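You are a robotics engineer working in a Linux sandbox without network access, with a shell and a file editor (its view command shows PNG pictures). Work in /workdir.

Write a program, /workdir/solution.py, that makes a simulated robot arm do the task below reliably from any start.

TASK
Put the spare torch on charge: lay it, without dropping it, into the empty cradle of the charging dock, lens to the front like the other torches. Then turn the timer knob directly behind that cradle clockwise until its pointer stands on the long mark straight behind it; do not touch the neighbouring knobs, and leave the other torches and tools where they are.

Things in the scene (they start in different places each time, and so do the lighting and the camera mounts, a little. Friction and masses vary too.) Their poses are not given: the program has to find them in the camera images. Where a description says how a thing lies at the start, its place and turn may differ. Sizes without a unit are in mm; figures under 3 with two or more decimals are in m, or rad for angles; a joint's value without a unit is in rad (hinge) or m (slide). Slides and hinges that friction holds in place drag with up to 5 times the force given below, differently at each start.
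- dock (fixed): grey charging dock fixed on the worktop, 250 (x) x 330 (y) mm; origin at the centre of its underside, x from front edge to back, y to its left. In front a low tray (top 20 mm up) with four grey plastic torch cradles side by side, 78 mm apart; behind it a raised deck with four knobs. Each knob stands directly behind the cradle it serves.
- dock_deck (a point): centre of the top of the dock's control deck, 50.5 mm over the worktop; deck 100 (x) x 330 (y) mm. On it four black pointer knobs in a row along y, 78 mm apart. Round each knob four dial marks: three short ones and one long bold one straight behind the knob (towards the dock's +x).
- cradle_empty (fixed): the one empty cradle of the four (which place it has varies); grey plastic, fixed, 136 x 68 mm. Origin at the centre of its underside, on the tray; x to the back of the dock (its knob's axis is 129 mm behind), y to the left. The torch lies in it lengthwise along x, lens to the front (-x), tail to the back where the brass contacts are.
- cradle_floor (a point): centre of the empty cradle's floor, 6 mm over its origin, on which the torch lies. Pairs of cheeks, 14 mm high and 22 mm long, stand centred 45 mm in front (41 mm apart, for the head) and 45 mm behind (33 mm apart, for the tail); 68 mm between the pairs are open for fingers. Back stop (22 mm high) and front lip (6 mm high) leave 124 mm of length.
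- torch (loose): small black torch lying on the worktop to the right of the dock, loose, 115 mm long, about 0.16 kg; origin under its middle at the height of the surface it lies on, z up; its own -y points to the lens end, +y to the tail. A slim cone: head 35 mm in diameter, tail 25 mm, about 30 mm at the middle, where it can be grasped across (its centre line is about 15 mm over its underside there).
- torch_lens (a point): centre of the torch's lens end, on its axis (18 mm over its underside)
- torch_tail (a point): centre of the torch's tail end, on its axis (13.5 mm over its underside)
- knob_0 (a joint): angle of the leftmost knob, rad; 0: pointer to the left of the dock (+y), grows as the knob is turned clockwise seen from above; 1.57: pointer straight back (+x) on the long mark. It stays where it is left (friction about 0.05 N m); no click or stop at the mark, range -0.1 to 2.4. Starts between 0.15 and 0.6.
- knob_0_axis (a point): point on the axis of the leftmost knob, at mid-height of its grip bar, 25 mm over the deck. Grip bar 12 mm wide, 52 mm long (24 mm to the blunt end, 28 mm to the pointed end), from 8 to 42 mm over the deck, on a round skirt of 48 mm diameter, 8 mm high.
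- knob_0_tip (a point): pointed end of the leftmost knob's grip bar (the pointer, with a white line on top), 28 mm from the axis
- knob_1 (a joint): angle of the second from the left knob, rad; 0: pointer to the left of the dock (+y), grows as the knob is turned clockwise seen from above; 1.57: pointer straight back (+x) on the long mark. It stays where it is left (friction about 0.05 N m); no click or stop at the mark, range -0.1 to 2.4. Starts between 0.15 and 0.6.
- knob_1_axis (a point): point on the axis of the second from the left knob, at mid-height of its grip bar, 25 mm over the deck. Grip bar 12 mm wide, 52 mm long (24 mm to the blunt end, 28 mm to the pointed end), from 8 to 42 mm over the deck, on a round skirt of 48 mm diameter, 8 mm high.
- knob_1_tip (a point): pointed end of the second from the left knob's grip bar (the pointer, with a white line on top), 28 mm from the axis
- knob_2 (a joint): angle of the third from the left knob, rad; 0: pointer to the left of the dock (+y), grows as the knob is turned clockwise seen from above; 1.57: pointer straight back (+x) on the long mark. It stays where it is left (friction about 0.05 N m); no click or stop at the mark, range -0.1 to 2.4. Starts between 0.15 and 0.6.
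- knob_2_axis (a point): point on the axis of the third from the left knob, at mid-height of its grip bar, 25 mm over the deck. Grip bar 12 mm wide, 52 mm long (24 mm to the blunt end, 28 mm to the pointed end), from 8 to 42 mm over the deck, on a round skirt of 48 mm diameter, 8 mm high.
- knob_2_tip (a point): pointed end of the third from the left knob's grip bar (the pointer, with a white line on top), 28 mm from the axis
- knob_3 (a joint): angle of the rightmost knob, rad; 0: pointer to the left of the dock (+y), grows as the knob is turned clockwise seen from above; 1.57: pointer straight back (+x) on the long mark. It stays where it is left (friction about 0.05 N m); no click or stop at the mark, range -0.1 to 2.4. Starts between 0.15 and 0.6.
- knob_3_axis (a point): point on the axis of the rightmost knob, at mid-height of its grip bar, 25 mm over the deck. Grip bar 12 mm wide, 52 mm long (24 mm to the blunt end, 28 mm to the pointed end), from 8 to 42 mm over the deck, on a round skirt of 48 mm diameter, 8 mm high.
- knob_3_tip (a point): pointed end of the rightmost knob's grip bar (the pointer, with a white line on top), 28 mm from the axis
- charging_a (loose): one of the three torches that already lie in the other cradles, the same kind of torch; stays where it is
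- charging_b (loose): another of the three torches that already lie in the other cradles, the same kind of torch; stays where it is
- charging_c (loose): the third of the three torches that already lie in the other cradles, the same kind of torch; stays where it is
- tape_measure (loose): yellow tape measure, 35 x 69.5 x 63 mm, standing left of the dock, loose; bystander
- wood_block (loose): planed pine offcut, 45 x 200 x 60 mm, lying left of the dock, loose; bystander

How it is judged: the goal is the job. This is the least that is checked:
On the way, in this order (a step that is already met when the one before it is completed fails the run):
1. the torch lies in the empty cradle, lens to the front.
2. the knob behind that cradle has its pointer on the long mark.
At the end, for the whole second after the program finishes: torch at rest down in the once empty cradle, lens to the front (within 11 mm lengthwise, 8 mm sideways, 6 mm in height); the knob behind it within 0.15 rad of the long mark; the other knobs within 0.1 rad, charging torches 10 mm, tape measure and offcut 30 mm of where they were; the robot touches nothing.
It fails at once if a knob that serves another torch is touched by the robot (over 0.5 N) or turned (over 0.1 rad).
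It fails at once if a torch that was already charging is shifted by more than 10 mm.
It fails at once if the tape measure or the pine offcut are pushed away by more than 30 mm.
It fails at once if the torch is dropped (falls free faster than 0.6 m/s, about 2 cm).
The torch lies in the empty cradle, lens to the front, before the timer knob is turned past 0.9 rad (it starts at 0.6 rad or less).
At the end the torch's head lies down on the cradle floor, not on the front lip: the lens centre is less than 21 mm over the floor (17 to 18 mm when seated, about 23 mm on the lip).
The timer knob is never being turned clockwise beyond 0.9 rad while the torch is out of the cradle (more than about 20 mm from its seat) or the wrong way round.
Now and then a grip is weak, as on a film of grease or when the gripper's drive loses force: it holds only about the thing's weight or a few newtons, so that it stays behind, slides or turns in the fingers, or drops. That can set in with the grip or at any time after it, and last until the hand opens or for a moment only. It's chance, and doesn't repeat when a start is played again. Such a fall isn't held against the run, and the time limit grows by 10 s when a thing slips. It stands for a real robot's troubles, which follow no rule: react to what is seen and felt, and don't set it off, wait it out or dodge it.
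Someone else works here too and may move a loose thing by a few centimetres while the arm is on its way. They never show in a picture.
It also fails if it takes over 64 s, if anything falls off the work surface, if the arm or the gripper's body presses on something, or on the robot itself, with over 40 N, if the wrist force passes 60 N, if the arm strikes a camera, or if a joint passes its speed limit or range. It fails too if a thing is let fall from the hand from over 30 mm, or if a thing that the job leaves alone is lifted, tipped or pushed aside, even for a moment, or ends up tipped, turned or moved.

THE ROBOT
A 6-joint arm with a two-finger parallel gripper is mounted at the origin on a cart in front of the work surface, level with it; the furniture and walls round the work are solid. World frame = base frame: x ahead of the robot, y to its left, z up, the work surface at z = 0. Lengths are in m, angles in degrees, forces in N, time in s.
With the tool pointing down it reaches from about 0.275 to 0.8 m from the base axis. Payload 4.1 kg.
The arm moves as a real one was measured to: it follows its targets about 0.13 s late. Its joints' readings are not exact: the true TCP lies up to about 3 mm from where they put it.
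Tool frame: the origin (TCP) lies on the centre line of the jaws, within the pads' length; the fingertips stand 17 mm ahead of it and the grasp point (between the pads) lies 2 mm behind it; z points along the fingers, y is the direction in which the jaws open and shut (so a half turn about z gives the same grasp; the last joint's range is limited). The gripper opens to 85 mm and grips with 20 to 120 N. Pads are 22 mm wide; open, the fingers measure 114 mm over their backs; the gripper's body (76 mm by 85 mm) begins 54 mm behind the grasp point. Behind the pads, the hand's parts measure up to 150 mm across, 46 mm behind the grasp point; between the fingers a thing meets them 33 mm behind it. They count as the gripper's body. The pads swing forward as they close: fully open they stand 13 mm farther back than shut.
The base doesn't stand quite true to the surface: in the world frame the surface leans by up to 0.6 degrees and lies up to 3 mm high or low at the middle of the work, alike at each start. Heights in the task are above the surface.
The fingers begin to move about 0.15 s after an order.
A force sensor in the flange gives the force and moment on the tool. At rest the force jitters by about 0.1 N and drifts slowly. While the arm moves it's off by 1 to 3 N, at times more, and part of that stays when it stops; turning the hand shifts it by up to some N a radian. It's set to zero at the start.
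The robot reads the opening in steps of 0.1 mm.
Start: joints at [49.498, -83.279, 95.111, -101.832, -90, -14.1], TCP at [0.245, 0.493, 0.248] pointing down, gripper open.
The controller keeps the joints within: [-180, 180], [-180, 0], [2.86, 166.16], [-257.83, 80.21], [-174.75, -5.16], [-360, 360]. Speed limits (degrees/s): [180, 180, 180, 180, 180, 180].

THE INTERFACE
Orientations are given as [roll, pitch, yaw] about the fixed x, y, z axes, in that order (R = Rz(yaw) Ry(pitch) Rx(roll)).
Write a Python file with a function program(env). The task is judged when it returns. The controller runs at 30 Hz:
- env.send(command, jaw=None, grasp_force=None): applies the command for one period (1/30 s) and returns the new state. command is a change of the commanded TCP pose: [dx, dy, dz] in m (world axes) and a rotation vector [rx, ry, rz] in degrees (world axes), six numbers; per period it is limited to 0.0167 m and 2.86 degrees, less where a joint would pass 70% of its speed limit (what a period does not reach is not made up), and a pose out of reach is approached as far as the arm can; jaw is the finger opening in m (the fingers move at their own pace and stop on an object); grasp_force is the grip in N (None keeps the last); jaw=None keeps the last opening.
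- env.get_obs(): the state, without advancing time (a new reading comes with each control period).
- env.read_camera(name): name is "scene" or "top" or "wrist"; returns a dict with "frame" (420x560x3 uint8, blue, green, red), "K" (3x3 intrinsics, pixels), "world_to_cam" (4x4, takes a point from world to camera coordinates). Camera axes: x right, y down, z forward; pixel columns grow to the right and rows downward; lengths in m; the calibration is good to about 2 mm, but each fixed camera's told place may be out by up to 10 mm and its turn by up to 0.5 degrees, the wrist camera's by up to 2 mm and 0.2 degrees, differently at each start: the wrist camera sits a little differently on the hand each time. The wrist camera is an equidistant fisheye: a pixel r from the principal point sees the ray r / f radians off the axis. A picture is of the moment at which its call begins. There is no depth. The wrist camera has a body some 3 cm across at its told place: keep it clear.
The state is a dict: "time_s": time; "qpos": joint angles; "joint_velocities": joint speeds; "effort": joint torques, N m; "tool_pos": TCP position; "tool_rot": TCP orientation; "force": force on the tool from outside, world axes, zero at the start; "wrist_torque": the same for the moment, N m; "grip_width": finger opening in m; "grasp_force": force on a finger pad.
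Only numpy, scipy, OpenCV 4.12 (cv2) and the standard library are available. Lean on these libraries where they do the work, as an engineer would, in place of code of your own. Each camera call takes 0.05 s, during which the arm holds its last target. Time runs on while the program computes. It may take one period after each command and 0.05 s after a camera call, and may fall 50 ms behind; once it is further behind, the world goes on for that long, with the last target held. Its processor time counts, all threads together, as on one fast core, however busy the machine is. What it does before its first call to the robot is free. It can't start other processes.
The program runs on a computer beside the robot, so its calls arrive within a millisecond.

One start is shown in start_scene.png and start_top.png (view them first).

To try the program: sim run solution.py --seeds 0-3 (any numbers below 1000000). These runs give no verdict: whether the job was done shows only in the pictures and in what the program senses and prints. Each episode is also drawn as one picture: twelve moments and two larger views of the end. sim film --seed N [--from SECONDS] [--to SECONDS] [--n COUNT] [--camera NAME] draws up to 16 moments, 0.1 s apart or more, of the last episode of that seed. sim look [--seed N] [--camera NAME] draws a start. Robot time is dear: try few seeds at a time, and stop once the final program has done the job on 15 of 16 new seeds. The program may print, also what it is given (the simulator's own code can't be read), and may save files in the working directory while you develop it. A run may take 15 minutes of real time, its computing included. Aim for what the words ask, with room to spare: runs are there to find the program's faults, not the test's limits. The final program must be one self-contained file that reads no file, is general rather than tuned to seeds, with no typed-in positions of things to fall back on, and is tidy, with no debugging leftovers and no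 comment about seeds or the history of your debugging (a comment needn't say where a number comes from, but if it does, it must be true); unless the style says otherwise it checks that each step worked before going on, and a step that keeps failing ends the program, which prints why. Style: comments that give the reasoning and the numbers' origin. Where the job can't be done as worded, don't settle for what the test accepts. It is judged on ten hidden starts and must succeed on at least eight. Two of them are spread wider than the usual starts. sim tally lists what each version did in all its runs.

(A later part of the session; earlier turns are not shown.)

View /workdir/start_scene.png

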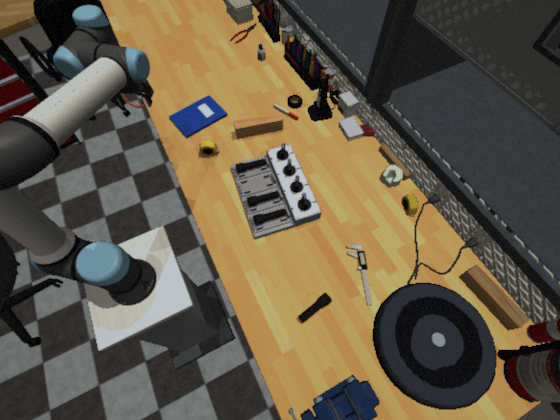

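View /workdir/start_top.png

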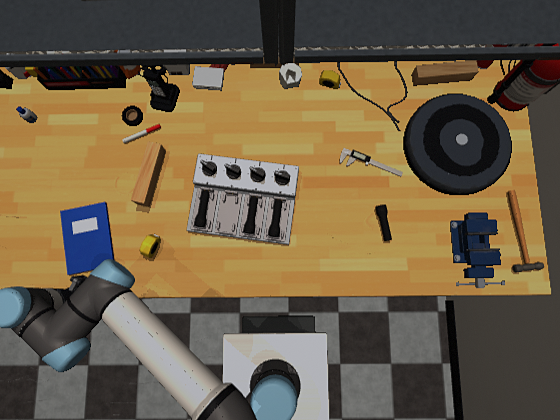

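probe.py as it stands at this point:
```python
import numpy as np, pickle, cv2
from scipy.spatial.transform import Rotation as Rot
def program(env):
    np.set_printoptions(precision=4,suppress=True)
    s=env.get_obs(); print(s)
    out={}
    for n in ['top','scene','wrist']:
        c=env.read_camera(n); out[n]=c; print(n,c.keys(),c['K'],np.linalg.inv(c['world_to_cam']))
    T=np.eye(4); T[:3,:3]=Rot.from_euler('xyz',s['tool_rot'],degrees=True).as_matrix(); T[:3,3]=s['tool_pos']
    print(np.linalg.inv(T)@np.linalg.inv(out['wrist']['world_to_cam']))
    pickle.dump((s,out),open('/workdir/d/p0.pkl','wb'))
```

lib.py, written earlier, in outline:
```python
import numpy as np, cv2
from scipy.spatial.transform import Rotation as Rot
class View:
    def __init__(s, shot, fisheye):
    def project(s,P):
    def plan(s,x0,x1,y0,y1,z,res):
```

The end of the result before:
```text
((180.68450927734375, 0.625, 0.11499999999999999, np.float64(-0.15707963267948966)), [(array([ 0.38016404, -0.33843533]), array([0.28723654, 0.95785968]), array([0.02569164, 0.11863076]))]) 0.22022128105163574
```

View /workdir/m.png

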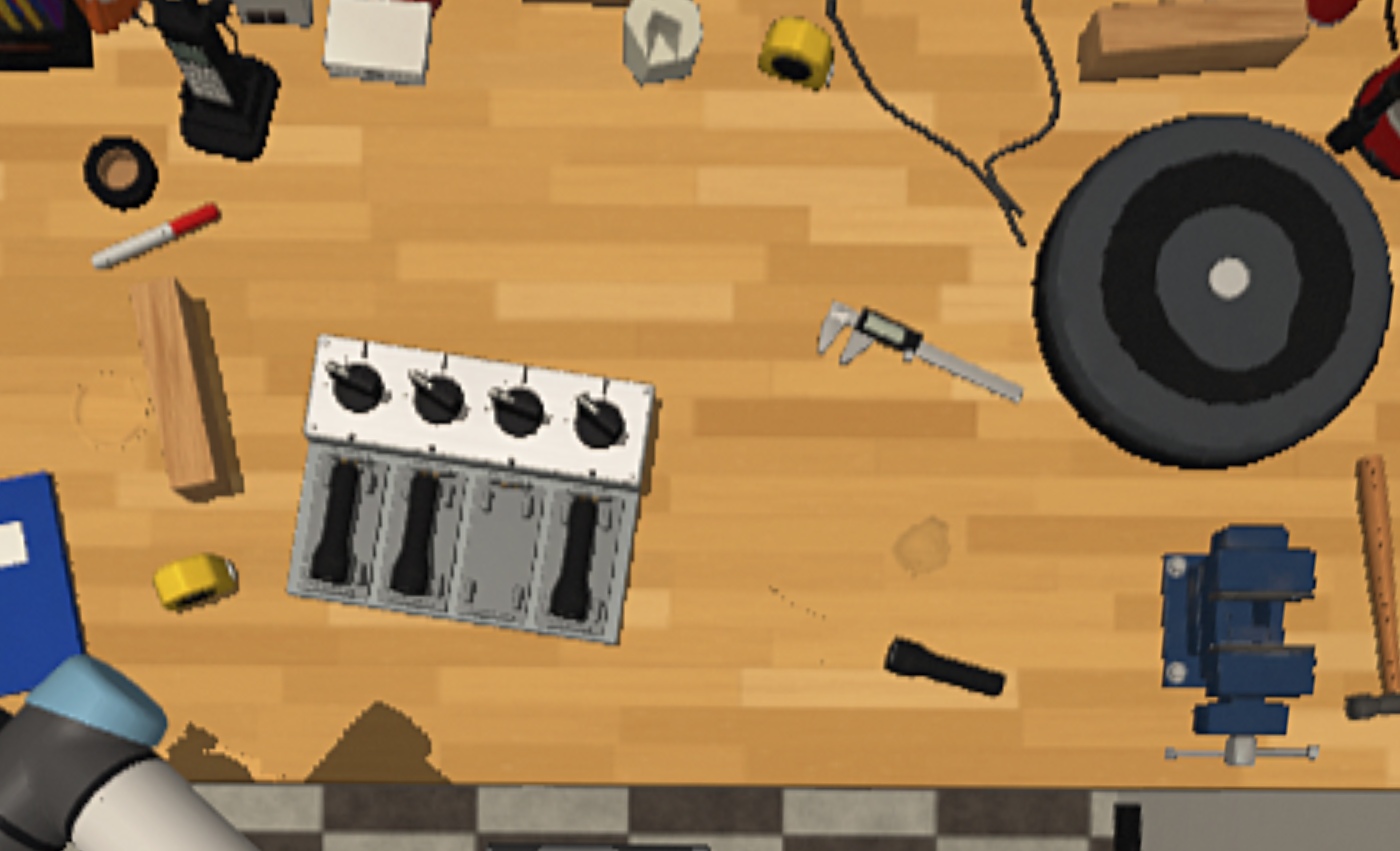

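```bash
cd /workdir; cat lib.py > probe.py; cat >> probe.py <<'E'
import pickle
class Arm:
    def __init__(s,env):
        s.env=env; s.st=env.get_obs(); s.p=np.array(s.st['tool_pos']); s.yaw=s.st['tool_rot'][2]; s.log=[]
    def step(s,p,yaw,**k):
        s.st=s.env.send([*(p-s.p),0,0,yaw-s.yaw],**k); s.p=np.array(p); s.yaw=yaw; s.log.append((s.st,s.p,yaw))
    def wait(s,t,**k):
        for _ in range(int(t*30)): s.step(s.p,s.yaw,**k)
    def move(s,p,yaw=None,v=.35,**k):
        p=np.array(p,float); yaw=s.yaw if yaw is None else yaw; p0,y0=s.p.copy(),s.yaw
        n=int(30*max(1.57*np.linalg.norm(p-p0)/v,1.57*abs(yaw-y0)/80,.4))+1
        for i in range(1,n+1):
            u=.5-.5*np.cos(np.pi*i/n); s.step(p0+u*(p-p0),y0+u*(yaw-y0),**k)
    def touch(s,zmin):
        s.wait(.3); f0=s.st['force'].copy()
        while s.p[2]>zmin and s.st['force'][2]-f0[2]<4: s.step(s.p-[0,0,.0004],s.yaw)
        print('touch',s.st['tool_pos'],s.p,s.st['force']-f0,s.st['grip_width'])
def program(env):
    np.set_printoptions(precision=4,suppress=True)
    D={}
    D['top']=(env.read_camera('top'),None); (_,x,y,yaw),tor=coarse(View(D['top'][0],False)); print(x,y,yaw,tor)
    a=Arm(env); ex=np.array([np.cos(yaw),np.sin(yaw),0]); ey=np.array([-ex[1],ex[0],0]); c=np.array([x,y,0]); yd=np.degrees(yaw)
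    def snap(n):
        a.wait(.5); D[n]=(env.read_camera('wrist'),a.st); print(n,a.st['time_s'],a.st['tool_pos']-a.p,a.st['tool_rot'],a.yaw,a.st['force'],a.st['grip_width'])
    a.move(c-.12*ex+[0,0,.2],yd); snap('d1')
    a.move(c-.12*ex+[0,0,.13],yd); snap('d2')
    a.move(c-.12*ex+.1*ey+[0,0,.13],yd); snap('d3')
    a.move(c-.12*ex-.1*ey+[0,0,.13],yd); snap('d4')
    a.move(c-.039*ey+[0,0,.135],yd); snap('d5')
    a.move(c+[0,0,.15],yd+180); snap('d6')
    m,ax,_=tor[0]; ty=np.degrees(np.arctan2(-ax[1],-ax[0]))
    a.move([*m,.15],ty); snap('t1')
    a.move([*m,.09],ty); snap('t2')
    a.move([*m,.055],ty); snap('t3')
    q=m+[.06,0.03]
    a.move([*q,.055],ty,jaw=.03); a.wait(.5); a.move([*q,.026]); a.touch(0.005); a.move([*q,.06]); a.wait(.6,jaw=.085)
    a.move([*m,.06]); a.move([*m,.024]); snap('t4')
    a.wait(1,jaw=0,grasp_force=40); snap('t5')
    a.move([*m,.06]); snap('t6')
    a.move([*m,.12]); snap('t7')
    a.move([*m,.03]); a.touch(.01); a.wait(.7,jaw=.06);  a.move([*m,.12]); snap('t8')
    pickle.dump((D,a.log),open('/workdir/d/p1.pkl','wb'))
E
sim run probe.py --seeds 0; python3 -c "
import pickle,cv2,numpy as np
D,l=pickle.load(open('d/p1.pkl','rb'))
for n,ks in (('m',['d1','d2','d3','d4','d5','d6']),('m2',['t1','t2','t3','t4','t5','t7'])):
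    I=[D[k][0]['frame'] for k in ks]
    cv2.imwrite(n+'.png',np.vstack([np.hstack(I[0:3]),np.hstack(I[3:6])]))
"
```

View /workdir/m.png

View /workdir/m2.png

```text
seed 0: ran (32.32 s)
  peaks (forces smoothed over 0.04 s; joint_speed as a share of its limit): {'wrist_N': 25.07, 'joint_speed': 0.43}
  printed:
    0.625 0.11499999999999999 -0.15707963267948966 [(array([ 0.3802, -0.3384]), array([0.2872, 0.9579]), array([0.0257, 0.1186]))]
    d1 2.5833 [ 0.  0. -0.] [179.9997   0.0004  -8.9993] -9.000000000000007 [ 3.9539 -4.1352 -0.6435] 0.085396
    d2 3.5667 [0. 0. 0.] [179.9997   0.0004  -9.    ] -9.0 [ 3.9406 -4.8388  0.6352] 0.085396
    d3 4.5833 [-0.  0. -0.] [179.9994   0.001   -8.9986] -9.0 [ 4.4379 -5.3843 -0.9801] 0.085396
    d4 6.0333 [0. 0. 0.] [-179.9996   -0.0016   -9.    ] -9.0 [ 4.9201 -4.3665 -0.4563] 0.085396
    d5 7.2167 [-0.  0. -0.] [-179.9996    0.0005   -9.    ] -9.0 [ 3.4653 -4.777  -0.2752] 0.085396
    d6 11.3 [0. 0. 0.] [179.9996  -0.0005 170.999 ] 171.0 [-7.2767 -6.4386 -0.5847] 0.085396
    t1 17.3167 [0. 0. 0.] [-180.       -0.0003 -106.6925] -106.69258363702994 [ -0.6365 -11.6794  -0.2262] 0.085396
    t2 18.3 [0. 0. 0.] [ 179.9991   -0.0004 -106.6918] -106.69258363702995 [ -0.4672 -11.4612   0.6803] 0.085396
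    t3 19.2833 [0. 0. 0.] [ 179.9991   -0.0004 -106.6925] -106.69258363702995 [ -1.155  -11.7619   0.109 ] 0.085396
    touch [ 0.4402 -0.3085  0.0155] [ 0.4402 -0.3084  0.014 ] [-3.7907  5.4479 15.899 ] 0.030043999999999998
    t4 24.4 [0. 0. 0.] [ 179.9995    0.0001 -106.6925] -106.69258363702995 [ -0.7701 -11.8472  -0.2761] 0.084952
    t5 25.95 [ 0.0002 -0.0001  0.0002] [-179.9651   -0.0208 -106.6905] -106.69258363702995 [ -0.4501 -10.962    3.5525] 0.029599999999999998
    t6 26.9333 [-0.0001  0.0001 -0.0001] [ 179.9796    0.0161 -106.6925] -106.69258363702995 [ -1.3315 -11.5954  -3.1846] 0.029452
    t7 27.9167 [-0.0001  0.0001 -0.0002] [ 179.9796    0.0161 -106.6918] -106.69258363702995 [ -1.9824 -11.3776  -2.6747] 0.029452
    touch [ 0.3802 -0.3384  0.0242] [ 0.3802 -0.3384  0.0228] [-1.9384  1.5296 11.3975] 0.029452
    t8 30.9667 [ 0. -0.  0.] [-179.9984   -0.0016 -106.6918] -106.69258363702995 [ -1.4776 -11.1495  -0.2363] 0.05994
seed 0 drawn, picture: /workdir/pics/film_2_0.png
1 run
```

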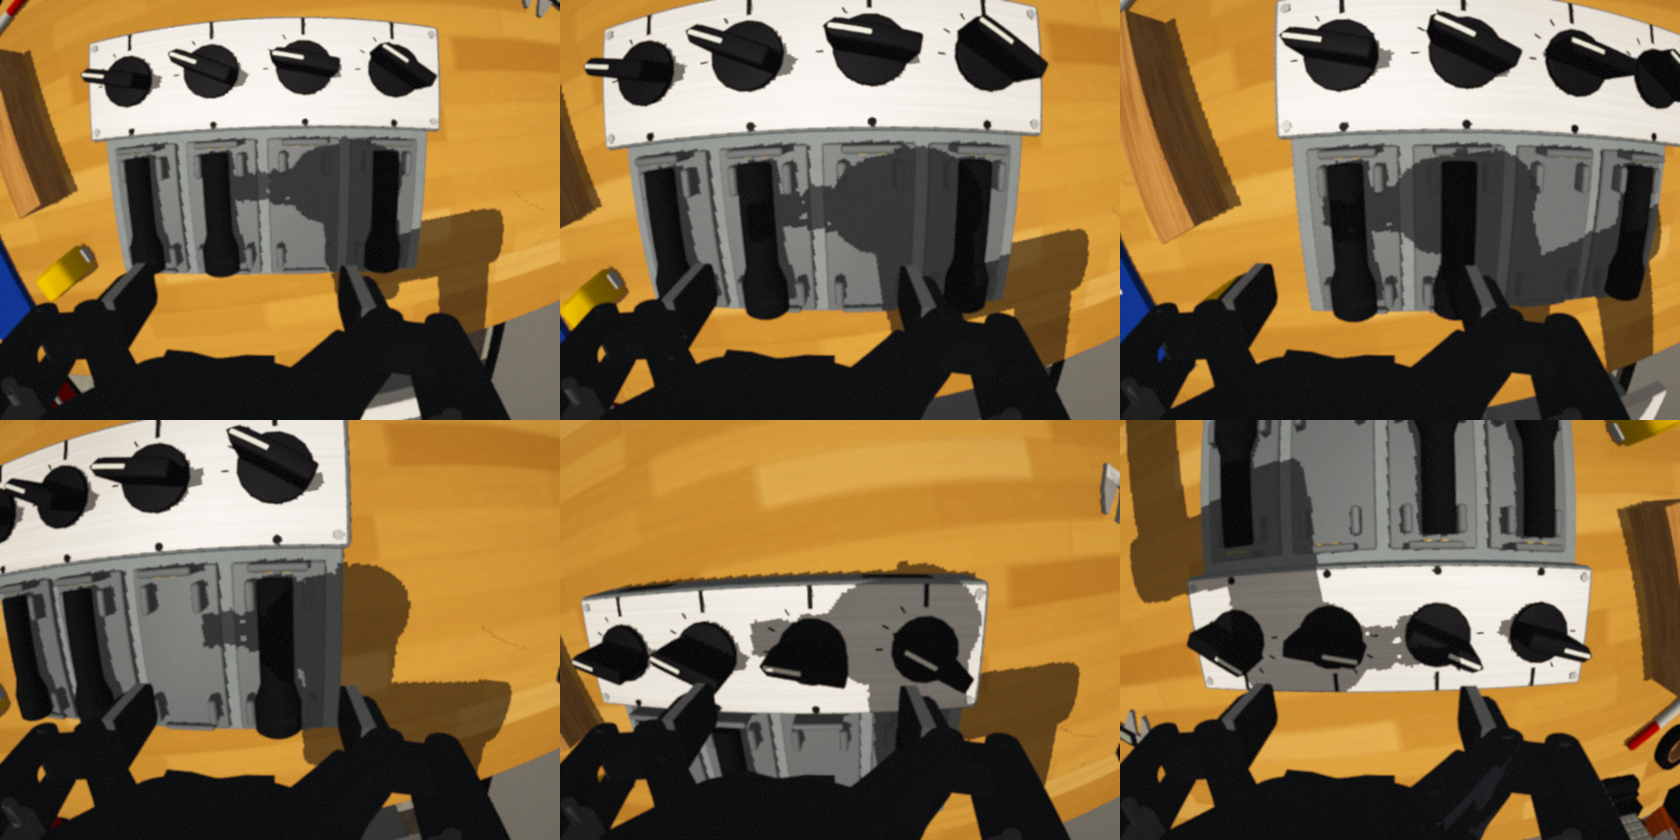

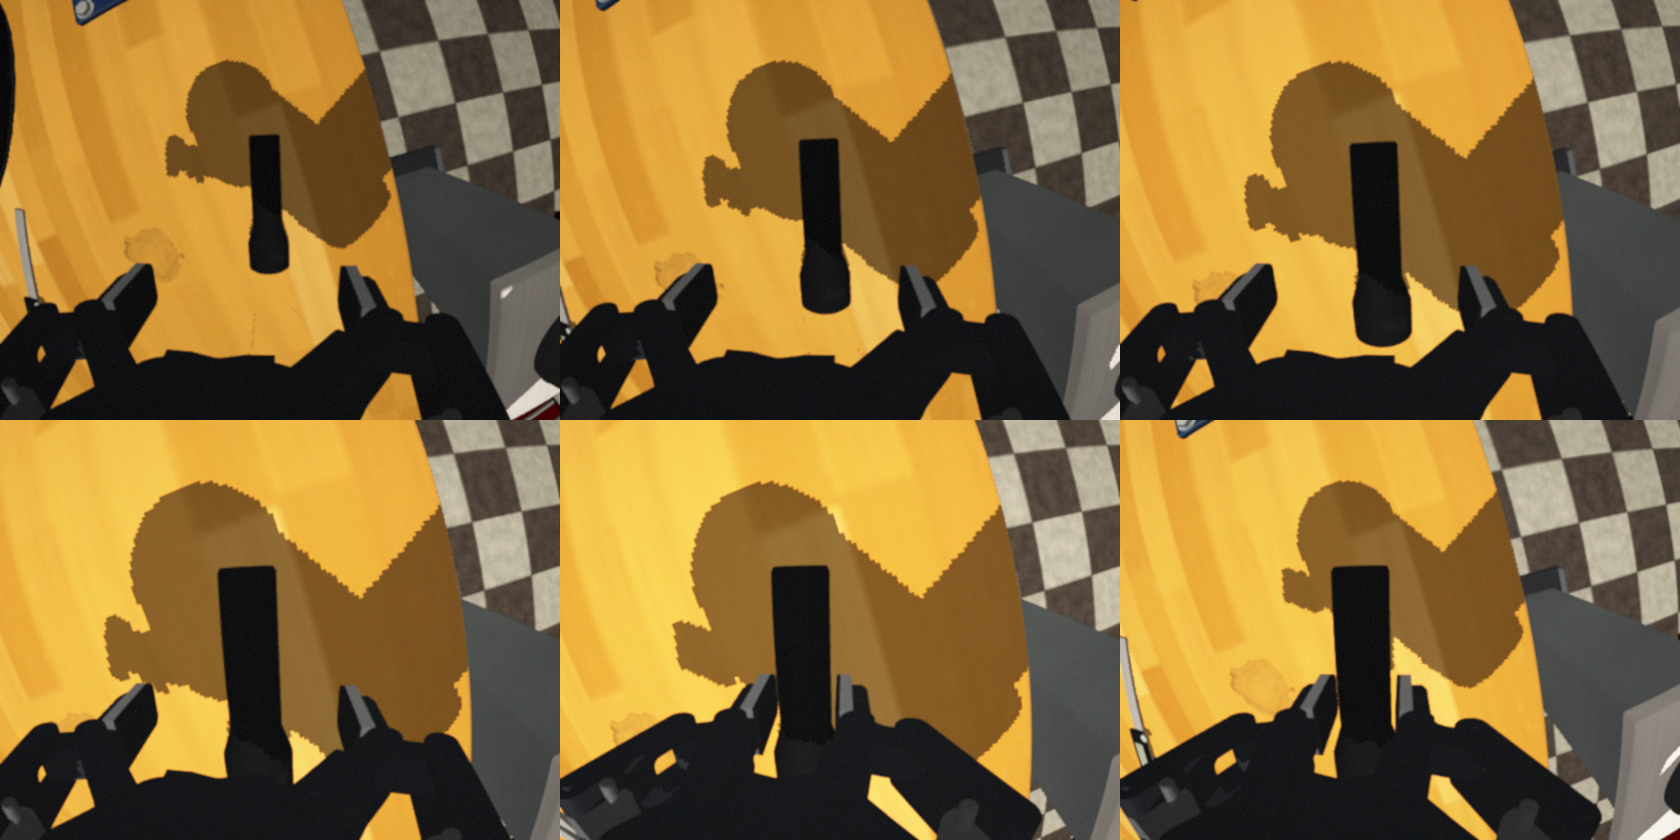

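```bash
cd /workdir; cat > a.py <<'E'
from lib import *
import pickle
np.set_printoptions(precision=4,suppress=True,linewidth=150)
D,l=pickle.load(open('d/p1.pkl','rb'))
def plan(v,z,x0,x1,y0,y1,res,c=(.625,.115),yaw=-.157):
    X,Y=np.meshgrid(np.arange(x1,x0,-res),np.arange(y1,y0,-res),indexing='ij')
    P=np.stack([c[0]+X*np.cos(yaw)-Y*np.sin(yaw),c[1]+X*np.sin(yaw)+Y*np.cos(yaw),X*0+z],-1)
    uv=v.project(P).astype(np.float32); return cv2.remap(v.img,uv[...,0],uv[...,1],cv2.INTER_CUBIC)
I=[plan(View(D[k][0],True),.0505,-.07,.07,-.19,.19,.0004) for k in ['d1','d2','d5','d6']]
J=[cv2.convertScaleAbs(plan(View(D[k][0],True),z,-.21,-.04,-.19,.19,.0004),alpha=1.6) for k,z in [('d2',.04),('d4',.04)]]
cv2.imwrite('m.png',np.vstack([np.hstack(I[:2]),np.hstack(I[2:]),np.hstack(J)]))
for s,p,y in l:
    t=s['time_s']
    if 21.3<t<22.4 or 24.4<t<26.5 or 28.9<t<30.1: print(round(t,2),s['tool_pos'][2].round(4),p[2].round(4),s['force'].round(1),s['wrist_torque'].round(2),round(s['grip_width'],4),round(s['grasp_force'],1))
E
python3 a.py
```

View /workdir/m.png

```text
21.33 0.0234 0.022 [ -1.2 -10.9   0.5] [-0.37  0.06 -0.09] 0.03 0.0
21.37 0.023 0.0216 [ -1.8 -10.9   1. ] [-0.39  0.06 -0.1 ] 0.03 0.0
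21.4 0.0226 0.0212 [ -1.2 -10.6   0.6] [-0.39  0.03 -0.09] 0.03 0.0
21.43 0.0222 0.0208 [ -1.4 -10.7  -0. ] [-0.36  0.05 -0.09] 0.03 0.0
21.47 0.0218 0.0204 [ -1.9 -11.1  -0.4] [-0.37  0.07 -0.09] 0.03 0.0
21.5 0.0214 0.02 [ -1.5 -10.7  -0.4] [-0.35  0.05 -0.09] 0.03 0.0
21.53 0.021 0.0196 [ -2.  -10.5  -0. ] [-0.38  0.06 -0.09] 0.03 0.0
21.57 0.0206 0.0192 [ -0.9 -10.6  -0.8] [-0.38  0.05 -0.1 ] 0.03 0.0
21.6 0.0202 0.0188 [ -0.8 -11.3  -0.1] [-0.39  0.05 -0.1 ] 0.03 0.0
21.63 0.0198 0.0184 [ -1.2 -11.4  -0.8] [-0.39  0.05 -0.1 ] 0.03 0.0
21.67 0.0194 0.018 [ -1.1 -10.8  -0.9] [-0.38  0.04 -0.1 ] 0.03 0.0
21.7 0.019 0.0176 [ -1.8 -11.5  -0.3] [-0.39  0.05 -0.1 ] 0.03 0.0
21.73 0.0186 0.0172 [ -1.2 -10.7  -0.4] [-0.37  0.04 -0.1 ] 0.03 0.0
21.77 0.0182 0.0168 [ -0.7 -10.1   0.4] [-0.36  0.04 -0.09] 0.03 0.0
21.8 0.0178 0.0164 [ -0.9 -10.7   0.2] [-0.37  0.03 -0.09] 0.03 0.0
21.83 0.0174 0.016 [ -0.9 -10.6   0.6] [-0.38  0.05 -0.09] 0.03 0.0
21.87 0.017 0.0156 [ -1.1 -11.3   1.2] [-0.39  0.05 -0.09] 0.03 0.0
21.9 0.0166 0.0152 [ -1.5 -11.3   0.6] [-0.4   0.05 -0.1 ] 0.03 0.0
21.93 0.0162 0.0148 [ -1.4 -11.2   1.4] [-0.39  0.04 -0.1 ] 0.03 0.0
21.97 0.0158 0.0144 [ -1.9 -10.9   0.3] [-0.38  0.06 -0.1 ] 0.03 0.0
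22.0 0.0155 0.014 [-5.9 -6.1 16.1] [ 1.05  1.38 -0.17] 0.03 7.5
22.03 0.0154 0.0147 [-9.6 -2.1 26.4] [ 2.12  2.58 -0.18] 0.03 12.9
22.07 0.0154 0.0166 [-9.8 -1.9 26.9] [ 2.23  2.76 -0.17] 0.03 13.1
22.1 0.0156 0.0198 [-5.8 -7.1 10.6] [ 0.81  1.31 -0.15] 0.03 5.0
22.13 0.0162 0.0239 [ -1.9 -11.3  -1.5] [-0.37  0.09 -0.1 ] 0.03 0.0
22.17 0.0176 0.0288 [ -1.8 -11.1  -1.7] [-0.39  0.05 -0.1 ] 0.03 0.0
22.2 0.0201 0.0342 [ -1.8 -10.8  -2.6] [-0.37  0.07 -0.1 ] 0.03 0.0
22.23 0.0236 0.0398 [ -2.9 -11.7  -0.3] [-0.39  0.07 -0.1 ] 0.03 0.0
22.27 0.0278 0.0452 [ -1.5 -10.8  -0.5] [-0.36  0.07 -0.09] 0.03 0.0
22.3 0.0325 0.0501 [ -0.6 -10.6  -1.1] [-0.4   0.04 -0.1 ] 0.03 0.0
22.33 0.0375 0.0542 [ -0.1 -10.3  -0.1] [-0.39  0.05 -0.09] 0.03 0.0
22.37 0.0424 0.0574 [-1.7 -8.9 -0.7] [-0.37  0.07 -0.09] 0.03 0.0
24.48 0.024 0.024 [ -0.6 -11.5  -0.7] [-0.4   0.03 -0.09] 0.085 0.0
24.52 0.024 0.024 [ -0.9 -11.7   0.1] [-0.4   0.03 -0.1 ] 0.085 0.0
24.55 0.024 0.024 [ -0.4 -11.9  -0.4] [-0.41  0.03 -0.1 ] 0.085 0.0
24.58 0.024 0.024 [ -0.5 -11.9  -0.2] [-0.4   0.03 -0.1 ] 0.085 0.0
24.62 0.024 0.024 [ -0.8 -11.4  -0.3] [-0.41  0.03 -0.1 ] 0.0836 0.0
24.65 0.024 0.024 [ -1.1 -11.7   0.1] [-0.39  0.03 -0.09] 0.0795 0.0
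24.68 0.024 0.024 [ -0.8 -11.5  -0.1] [-0.4   0.04 -0.1 ] 0.075 0.0
24.72 0.024 0.024 [ -0.9 -11.8  -0.3] [-0.41  0.03 -0.1 ] 0.0704 0.0
24.75 0.024 0.024 [ -1.  -11.8  -0.1] [-0.4   0.03 -0.09] 0.0659 0.0
24.78 0.024 0.024 [ -1.2 -11.7  -0.2] [-0.4   0.03 -0.1 ] 0.061 0.0
24.82 0.024 0.024 [ -1.1 -11.7  -0.1] [-0.4   0.03 -0.1 ] 0.0561 0.0
24.85 0.024 0.024 [ -1.  -11.8  -0.1] [-0.4   0.04 -0.09] 0.0511 0.0
24.88 0.024 0.024 [ -0.6 -11.6   0.2] [-0.41  0.04 -0.1 ] 0.046 0.0
24.92 0.024 0.024 [ -1.  -11.4   0.6] [-0.3   0.18 -0.09] 0.0408 0.6
24.95 0.024 0.024 [ -0.8 -11.6  -0.4] [-0.37  0.07 -0.1 ] 0.0357 0.0
24.98 0.024 0.024 [  2.3 -11.   10.2] [-0.1  -0.67 -0.11] 0.0303 18.6
25.02 0.0242 0.024 [ -0.8 -10.2   4.3] [-0.04  0.02 -0.11] 0.0296 39.0
25.05 0.0242 0.024 [ -0.1 -11.2   3.5] [-0.22 -0.05 -0.12] 0.0296 39.1
25.08 0.0242 0.024 [ -0.6 -10.9   3.2] [-0.23 -0.05 -0.12] 0.0296 39.1
25.12 0.0242 0.024 [ -0.6 -11.6   3.6] [-0.23 -0.05 -0.11] 0.0296 39.1
25.15 0.0242 0.024 [ -0.3 -11.2   3.2] [-0.23 -0.05 -0.12] 0.0296 39.1
25.18 0.0242 0.024 [ -0.5 -11.2   3.5] [-0.23 -0.04 -0.1 ] 0.0296 39.1
25.22 0.0242 0.024 [ -0.3 -11.3   3.7] [-0.23 -0.05 -0.11] 0.0296 39.1
25.25 0.0242 0.024 [ -0.3 -11.4   3.3] [-0.23 -0.05 -0.11] 0.0296 39.1
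25.28 0.0242 0.024 [ -0.5 -11.5   3.7] [-0.24 -0.06 -0.11] 0.0296 39.1
25.32 0.0242 0.024 [ -0.3 -11.1   3.4] [-0.23 -0.06 -0.12] 0.0296 39.1
25.35 0.0242 0.024 [ -0.7 -11.3   3.4] [-0.23 -0.06 -0.12] 0.0296 39.1
25.38 0.0242 0.024 [ -0.4 -11.1   3.1] [-0.23 -0.05 -0.12] 0.0296 39.1
25.42 0.0242 0.024 [ -0.3 -11.1   3.5] [-0.23 -0.05 -0.12] 0.0296 39.1
25.45 0.0242 0.024 [ -0.4 -11.2   3.5] [-0.23 -0.05 -0.11] 0.0296 39.1
25.48 0.0242 0.024 [ -0.5 -11.    3.6] [-0.24 -0.06 -0.11] 0.0296 39.1
25.52 0.0242 0.024 [ -0.4 -10.8   3.2] [-0.23 -0.05 -0.11] 0.0296 39.1
25.55 0.0242 0.024 [ -0.6 -11.6   3.4] [-0.23 -0.06 -0.11] 0.0296 39.1
25.58 0.0242 0.024 [ -0.2 -11.    3.2] [-0.24 -0.05 -0.1 ] 0.0296 39.1
25.62 0.0242 0.024 [ -0.2 -11.3   3.2] [-0.24 -0.06 -0.11] 0.0296 39.1
25.65 0.0242 0.024 [ -0.3 -11.3   3.5] [-0.24 -0.05 -0.11] 0.0296 39.1
25.68 0.0242 0.024 [ -0.5 -10.9   3.1] [-0.23 -0.06 -0.11] 0.0296 39.1
25.72 0.0242 0.024 [ -0.8 -10.7   3.2] [-0.23 -0.05 -0.12] 0.0296 39.1
25.75 0.0242 0.024 [ -0.4 -11.4   3.6] [-0.24 -0.05 -0.12] 0.0296 39.1
25.78 0.0242 0.024 [ -0.1 -10.9   3.6] [-0.23 -0.05 -0.11] 0.0296 39.1
25.82 0.0242 0.024 [ -0.7 -11.1   3.5] [-0.23 -0.05 -0.11] 0.0296 39.1
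25.85 0.0242 0.024 [ -0.5 -11.2   3.5] [-0.23 -0.06 -0.1 ] 0.0296 39.1
25.88 0.0242 0.024 [ -0.4 -11.1   3.4] [-0.24 -0.05 -0.11] 0.0296 39.1
25.92 0.0242 0.024 [ -0.4 -11.    3.3] [-0.25 -0.05 -0.12] 0.0296 39.1
25.95 0.0242 0.024 [ -0.5 -11.    3.6] [-0.24 -0.05 -0.11] 0.0296 39.1
26.03 0.0242 0.0245 [ -0.3 -11.3   3.6] [-0.25 -0.06 -0.12] 0.0296 39.1
26.07 0.0243 0.0261 [ -0.  -12.5   0.8] [-0.51 -0.15 -0.1 ] 0.0296 39.3
26.1 0.0245 0.0285 [ -0.8 -12.1  -2.1] [-0.41  0.04 -0.09] 0.0295 39.5
26.13 0.0251 0.0318 [ -1.  -12.1  -3.8] [-0.4   0.04 -0.1 ] 0.0295 39.5
26.17 0.0264 0.0356 [ -1.5 -11.6  -4.1] [-0.39  0.07 -0.09] 0.0295 39.6
26.2 0.0285 0.0398 [ -2.4 -12.4  -4.8] [-0.41  0.08 -0.1 ] 0.0295 39.6
26.23 0.0313 0.0442 [ -1.8 -11.4  -3.7] [-0.38  0.06 -0.1 ] 0.0295 39.6
26.27 0.0346 0.0484 [ -1.8 -11.1  -4. ] [-0.38  0.07 -0.1 ] 0.0295 39.6
26.3 0.0383 0.0522 [ -1.1 -11.1  -4. ] [-0.39  0.07 -0.1 ] 0.0295 39.6
26.33 0.0422 0.0555 [ -0.9 -12.1  -2.5] [-0.38  0.06 -0.1 ] 0.0295 39.6
26.37 0.0461 0.0579 [ -1.6 -13.   -1.9] [-0.4   0.06 -0.11] 0.0295 39.6
26.4 0.0497 0.0595 [ -1.1 -12.6  -1.8] [-0.39  0.08 -0.1 ] 0.0295 39.6
26.43 0.0529 0.06 [ -1.2 -13.   -2. ] [-0.42  0.07 -0.09] 0.0295 39.6
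26.47 0.0554 0.06 [ -0.5 -11.7  -1.5] [-0.39  0.05 -0.1 ] 0.0295 39.6
28.93 0.0284 0.0272 [ -1.2 -11.3  -1.6] [-0.41  0.05 -0.1 ] 0.0295 39.6
28.97 0.028 0.0268 [ -1.  -11.   -1.2] [-0.4   0.07 -0.11] 0.0295 39.6
29.0 0.0277 0.0264 [ -0.7 -11.5  -1.3] [-0.4   0.05 -0.1 ] 0.0295 39.6
29.03 0.0273 0.026 [ -1.6 -11.3  -1.6] [-0.4   0.06 -0.1 ] 0.0295 39.6
29.07 0.0269 0.0256 [ -1.2 -11.8  -1.5] [-0.4   0.05 -0.11] 0.0295 39.6
29.1 0.0265 0.0252 [ -1.3 -11.7  -1.5] [-0.41  0.04 -0.1 ] 0.0295 39.6
29.13 0.0261 0.0248 [ -1.3 -11.8  -1.3] [-0.41  0.06 -0.11] 0.0295 39.6
29.17 0.0257 0.0244 [ -1.2 -12.2  -1.9] [-0.41  0.06 -0.1 ] 0.0295 39.6
29.2 0.0253 0.024 [ -1.5 -12.1  -1.6] [-0.4   0.06 -0.1 ] 0.0295 39.6
29.23 0.0249 0.0236 [ -1.5 -12.   -2.4] [-0.4   0.06 -0.11] 0.0295 39.6
29.27 0.0245 0.0232 [ -1.3 -11.7  -1.7] [-0.39  0.05 -0.1 ] 0.0295 39.6
29.3 0.0242 0.0228 [-2.8 -9.3  9.5] [ 0.24  0.39 -0.09] 0.0295 40.6
29.33 0.0241 0.0228 [-3.2 -8.1 15.8] [ 0.56  0.49 -0.08] 0.0295 41.0
29.37 0.024 0.0228 [-3.5 -7.4 19.2] [ 0.77  0.57 -0.09] 0.0295 41.3
29.4 0.024 0.0228 [-3.9 -7.1 20.4] [ 0.87  0.63 -0.08] 0.0295 41.4
29.43 0.024 0.0228 [-4.  -6.9 21.3] [ 0.92  0.63 -0.08] 0.0295 41.5
29.47 0.0239 0.0228 [  0.  -11.8   5. ] [-0.58 -0.24 -0.11] 0.0309 3.6
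29.5 0.0234 0.0228 [ -2.3 -10.4   0.2] [-0.37  0.1  -0.1 ] 0.0354 0.0
29.53 0.0231 0.0228 [ -2.4 -10.3  -0.7] [-0.36  0.09 -0.1 ] 0.0403 0.0
29.57 0.0229 0.0228 [ -2.3 -11.2   0.1] [-0.37  0.08 -0.1 ] 0.0453 0.0
29.6 0.0229 0.0228 [ -2.2 -11.1  -0.2] [-0.38  0.09 -0.1 ] 0.0502 0.0
29.63 0.0228 0.0228 [ -2.2 -11.2  -0.3] [-0.37  0.08 -0.09] 0.0552 0.0
29.67 0.0228 0.0228 [ -2.  -11.1  -0.3] [-0.38  0.07 -0.1 ] 0.0592 0.0
29.7 0.0228 0.0228 [ -1.8 -11.1  -0.5] [-0.38  0.07 -0.09] 0.0599 0.0
29.73 0.0228 0.0228 [ -1.9 -11.1   0.1] [-0.39  0.08 -0.1 ] 0.0599 0.0
29.77 0.0228 0.0228 [ -1.8 -11.   -0.4] [-0.38  0.07 -0.1 ] 0.0599 0.0
29.8 0.0228 0.0228 [ -2.2 -11.2   0. ] [-0.37  0.07 -0.11] 0.0599 0.0
29.83 0.0228 0.0228 [ -2.2 -11.1  -0.4] [-0.38  0.08 -0.1 ] 0.0599 0.0
29.87 0.0228 0.0228 [ -2.  -11.   -0.1] [-0.38  0.08 -0.1 ] 0.0599 0.0
29.9 0.0228 0.0228 [ -2.  -10.8  -0.3] [-0.37  0.08 -0.1 ] 0.0599 0.0
29.93 0.0228 0.0228 [ -1.9 -11.   -0.1] [-0.38  0.06 -0.1 ] 0.0599 0.0
29.97 0.0228 0.0228 [ -1.7 -10.7  -0. ] [-0.38  0.08 -0.1 ] 0.0599 0.0
30.0 0.0228 0.0228 [ -2.  -11.   -0.4] [-0.37  0.08 -0.1 ] 0.0599 0.0
30.03 0.0228 0.024 [ -2.1 -11.1  -0.2] [-0.38  0.06 -0.09] 0.0599 0.0
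30.07 0.0229 0.0276 [ -1.7 -11.4  -0.8] [-0.4   0.06 -0.1 ] 0.0599 0.0
```

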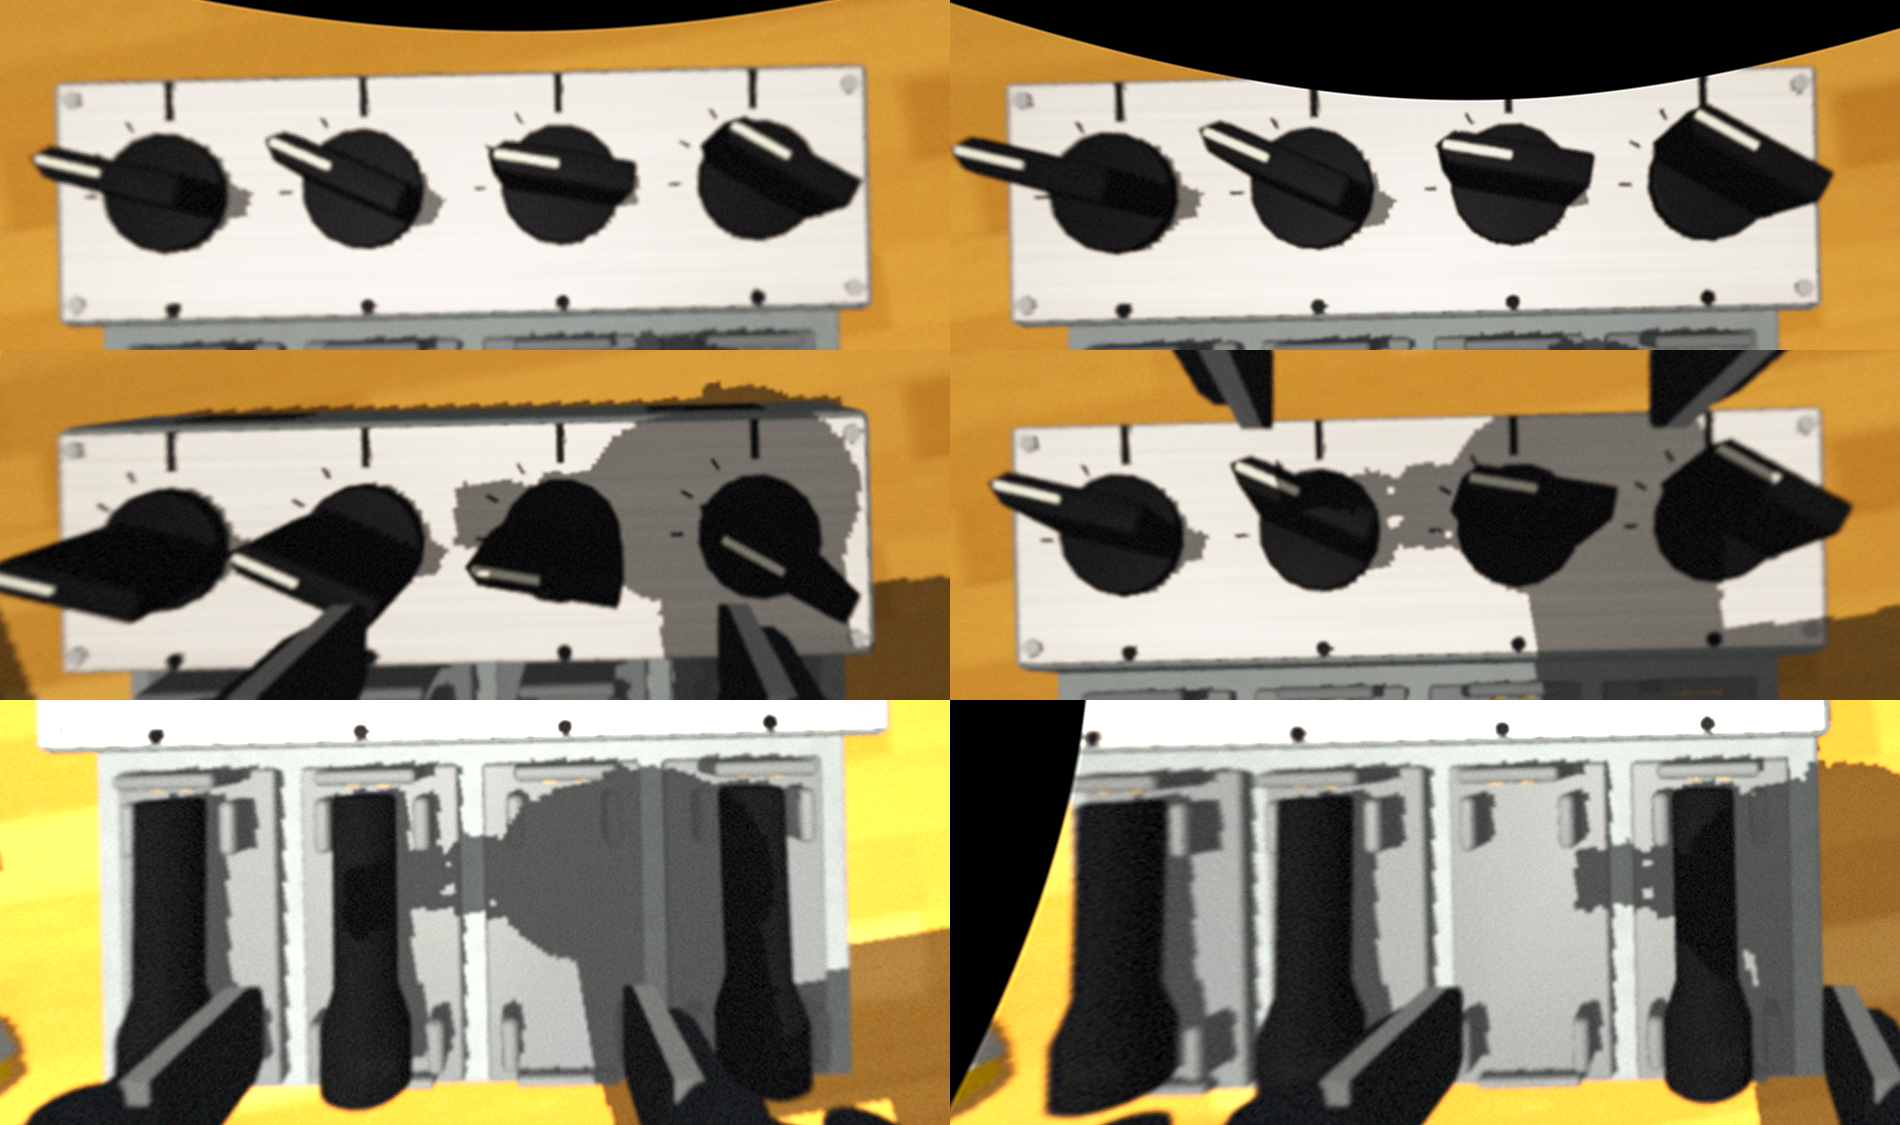

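```bash
cd /workdir; cat > a.py <<'E'
from lib import *
import pickle
from scipy.optimize import least_squares
from scipy.ndimage import map_coordinates
np.set_printoptions(precision=2,suppress=True,linewidth=170)
D,l=pickle.load(open('d/p1.pkl','rb'))
def W(q,P):
    P=np.asarray(P,float); c,s=np.cos(q[3]),np.sin(q[3])
    return np.stack([q[0]+c*P[...,0]-s*P[...,1],q[1]+s*P[...,0]+c*P[...,1],q[2]+P[...,2]],-1)
def patch(v,q,c,h,res=.0004):
    g=np.mgrid[-h[0]:h[0]+1e-9:res,-h[1]:h[1]+1e-9:res]; P=np.stack([g[0]+c[0],g[1]+c[1],g[0]*0+c[2]],-1)
    uv=v.project(W(q,P)).astype(np.float32); return cv2.remap(v.img.max(2).astype(np.float32),uv[...,0],uv[...,1],cv2.INTER_LINEAR),P
Y=[.117,.039,-.039,-.117]
for k in ['d1','d2','d5','d6']:
    v=View(D[k][0],True); q=np.array([.6235,.1165,.0505,-.135])
    M=np.array([[x,y,0] for x in(.037,-.046) for y in Y])
    for it in range(3):
        ob=[];ok=[]
        for m in M:
            I,P=patch(v,q,m,(.0085 if m[0]>0 else .005,.005)); bg=cv2.morphologyEx(I,cv2.MORPH_CLOSE,np.ones((1,17))); w=np.clip(1-I/(bg+1)-.3,0,1)
            ob.append(v.project(W(q,(P*w[...,None]).sum((0,1))/(w.sum()+1e-9)))); ok.append(w.sum()>20)
        ob=np.array(ob);ok=np.array(ok)
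        r=least_squares(lambda q:(v.project(W(q,M[ok]))-ob[ok]).ravel(),q,loss='cauchy',f_scale=.5,x_scale=.01); q=r.x
    print(k,q*1000,ok.astype(int),r.fun)
    if k=='d1':
        A=[patch(v,q,(0,0,z),(.055,.17),.00025)[0][::-1,::-1] for z in (0,.008,.042)]
        A=[cv2.cvtColor(a.astype(np.uint8),cv2.COLOR_GRAY2BGR) for a in A]
        for a in A:
            for y in Y:
                c=(int((.17-y)/.00025),220); cv2.circle(a,c,96,(0,0,255)); cv2.drawMarker(a,c,(0,0,255),0,260)
        cv2.imwrite('m.png',np.vstack(A))
# torch width profile
for k in ['t1','t2','t3']:
    v=View(D[k][0],True); q=np.array([.3802,-.3384,.0155,np.radians(-106.69)])
    I,P=patch(v,q,(0,0,0),(.075,.03),.00025); m=I<60
    print(k,[(round(P[i,0,0]*1e3),m[i].sum()/4) for i in range(20,600,16) if m[i].any()]); r=np.where(m[:,125])[0]; print(P[r[0],0,0],P[r[-1],0,0],np.percentile(I[m],[5,50,95]))
E
python3 a.py | sed 's/np.float64//g'
```

View /workdir/m.png

```text
d1 [ 620.46  120.82   50.47 -134.66] [1 1 1 1 1 1 1 1] [-0.29  0.66 -0.09  0.81  0.08  0.96  0.31  1.01 -0.08 -0.23  0.   -0.39  0.04 -0.37  0.01 -0.16]
d2 [625.9  114.86  48.95 -80.31] [1 1 1 1 0 0 0 0] [ 4.24  0.06  0.08  5.07 -0.3  -0.65  0.14  0.16]
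d5 [ 620.86  120.02   50.11 -134.14] [1 1 1 1 1 1 1 1] [-0.    0.1  -0.03 -0.03 -0.01  0.14  0.08 -0.2  -0.01 -1.49  4.98  2.6   0.03 -1.75 -2.52  1.46]
d6 [ 623.03  118.     50.65 -134.18] [1 1 1 1 1 1 1 1] [ 0.49 -0.12 -0.03 -0.51 -0.43 -0.28  0.29  2.61  0.28  0.26 -0.13  0.29 -0.33  0.13  0.04 -0.11]
t1 [(-58, (27.5)), (-54, (32.75)), (-50, (33.0)), (-46, (33.0)), (-42, (33.0)), (-38, (33.0)), (-34, (33.25)), (-30, (31.75)), (-26, (30.0)), (-22, (28.0)), (-18, (25.5)), (-14, (24.25)), (-10, (23.0)), (-6, (22.75)), (-2, (23.75)), (2, (23.75)), (6, (23.5)), (10, (24.0)), (14, (24.0)), (18, (24.5)), (22, (24.5)), (26, (24.5)), (30, (24.25)), (34, (24.5)), (38, (24.75)), (42, (24.5)), (46, (24.25)), (50, (24.5)), (54, (24.25)), (58, (22.75))]
-0.0615 0.05850000000000001 [ 9.98 17.81 33.6 ]
t2 [(-62, (23.0)), (-58, (31.75)), (-54, (33.5)), (-50, (33.75)), (-46, (33.5)), (-42, (33.75)), (-38, (33.25)), (-34, (33.5)), (-30, (32.0)), (-26, (30.0)), (-22, (28.25)), (-18, (25.75)), (-14, (24.0)), (-10, (24.0)), (-6, (24.0)), (-2, (24.0)), (2, (24.0)), (6, (24.0)), (10, (24.5)), (14, (24.25)), (18, (24.5)), (22, (24.5)), (26, (24.5)), (30, (24.5)), (34, (24.25)), (38, (24.5)), (42, (24.5)), (46, (24.25)), (50, (24.5)), (54, (24.25)), (58, (22.5))]
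-0.0645 0.05825000000000001 [11.37 17.79 29.42]
t3 [(-66, (18.0)), (-62, (29.25)), (-58, (33.25)), (-54, (34.0)), (-50, (34.0)), (-46, (34.0)), (-42, (34.0)), (-38, (33.75)), (-34, (33.75)), (-30, (32.25)), (-26, (30.0)), (-22, (28.25)), (-18, (25.5)), (-14, (24.5)), (-10, (24.25)), (-6, (24.25)), (-2, (24.0)), (2, (24.5)), (6, (24.5)), (10, (24.5)), (14, (24.5)), (18, (24.5)), (22, (24.25)), (26, (24.5)), (30, (24.25)), (34, (24.5)), (38, (24.25)), (42, (24.5)), (46, (24.25)), (50, (24.25)), (54, (24.25)), (58, (22.5))]
-0.06725 0.05825000000000001 [12.8  17.84 29.93]
```

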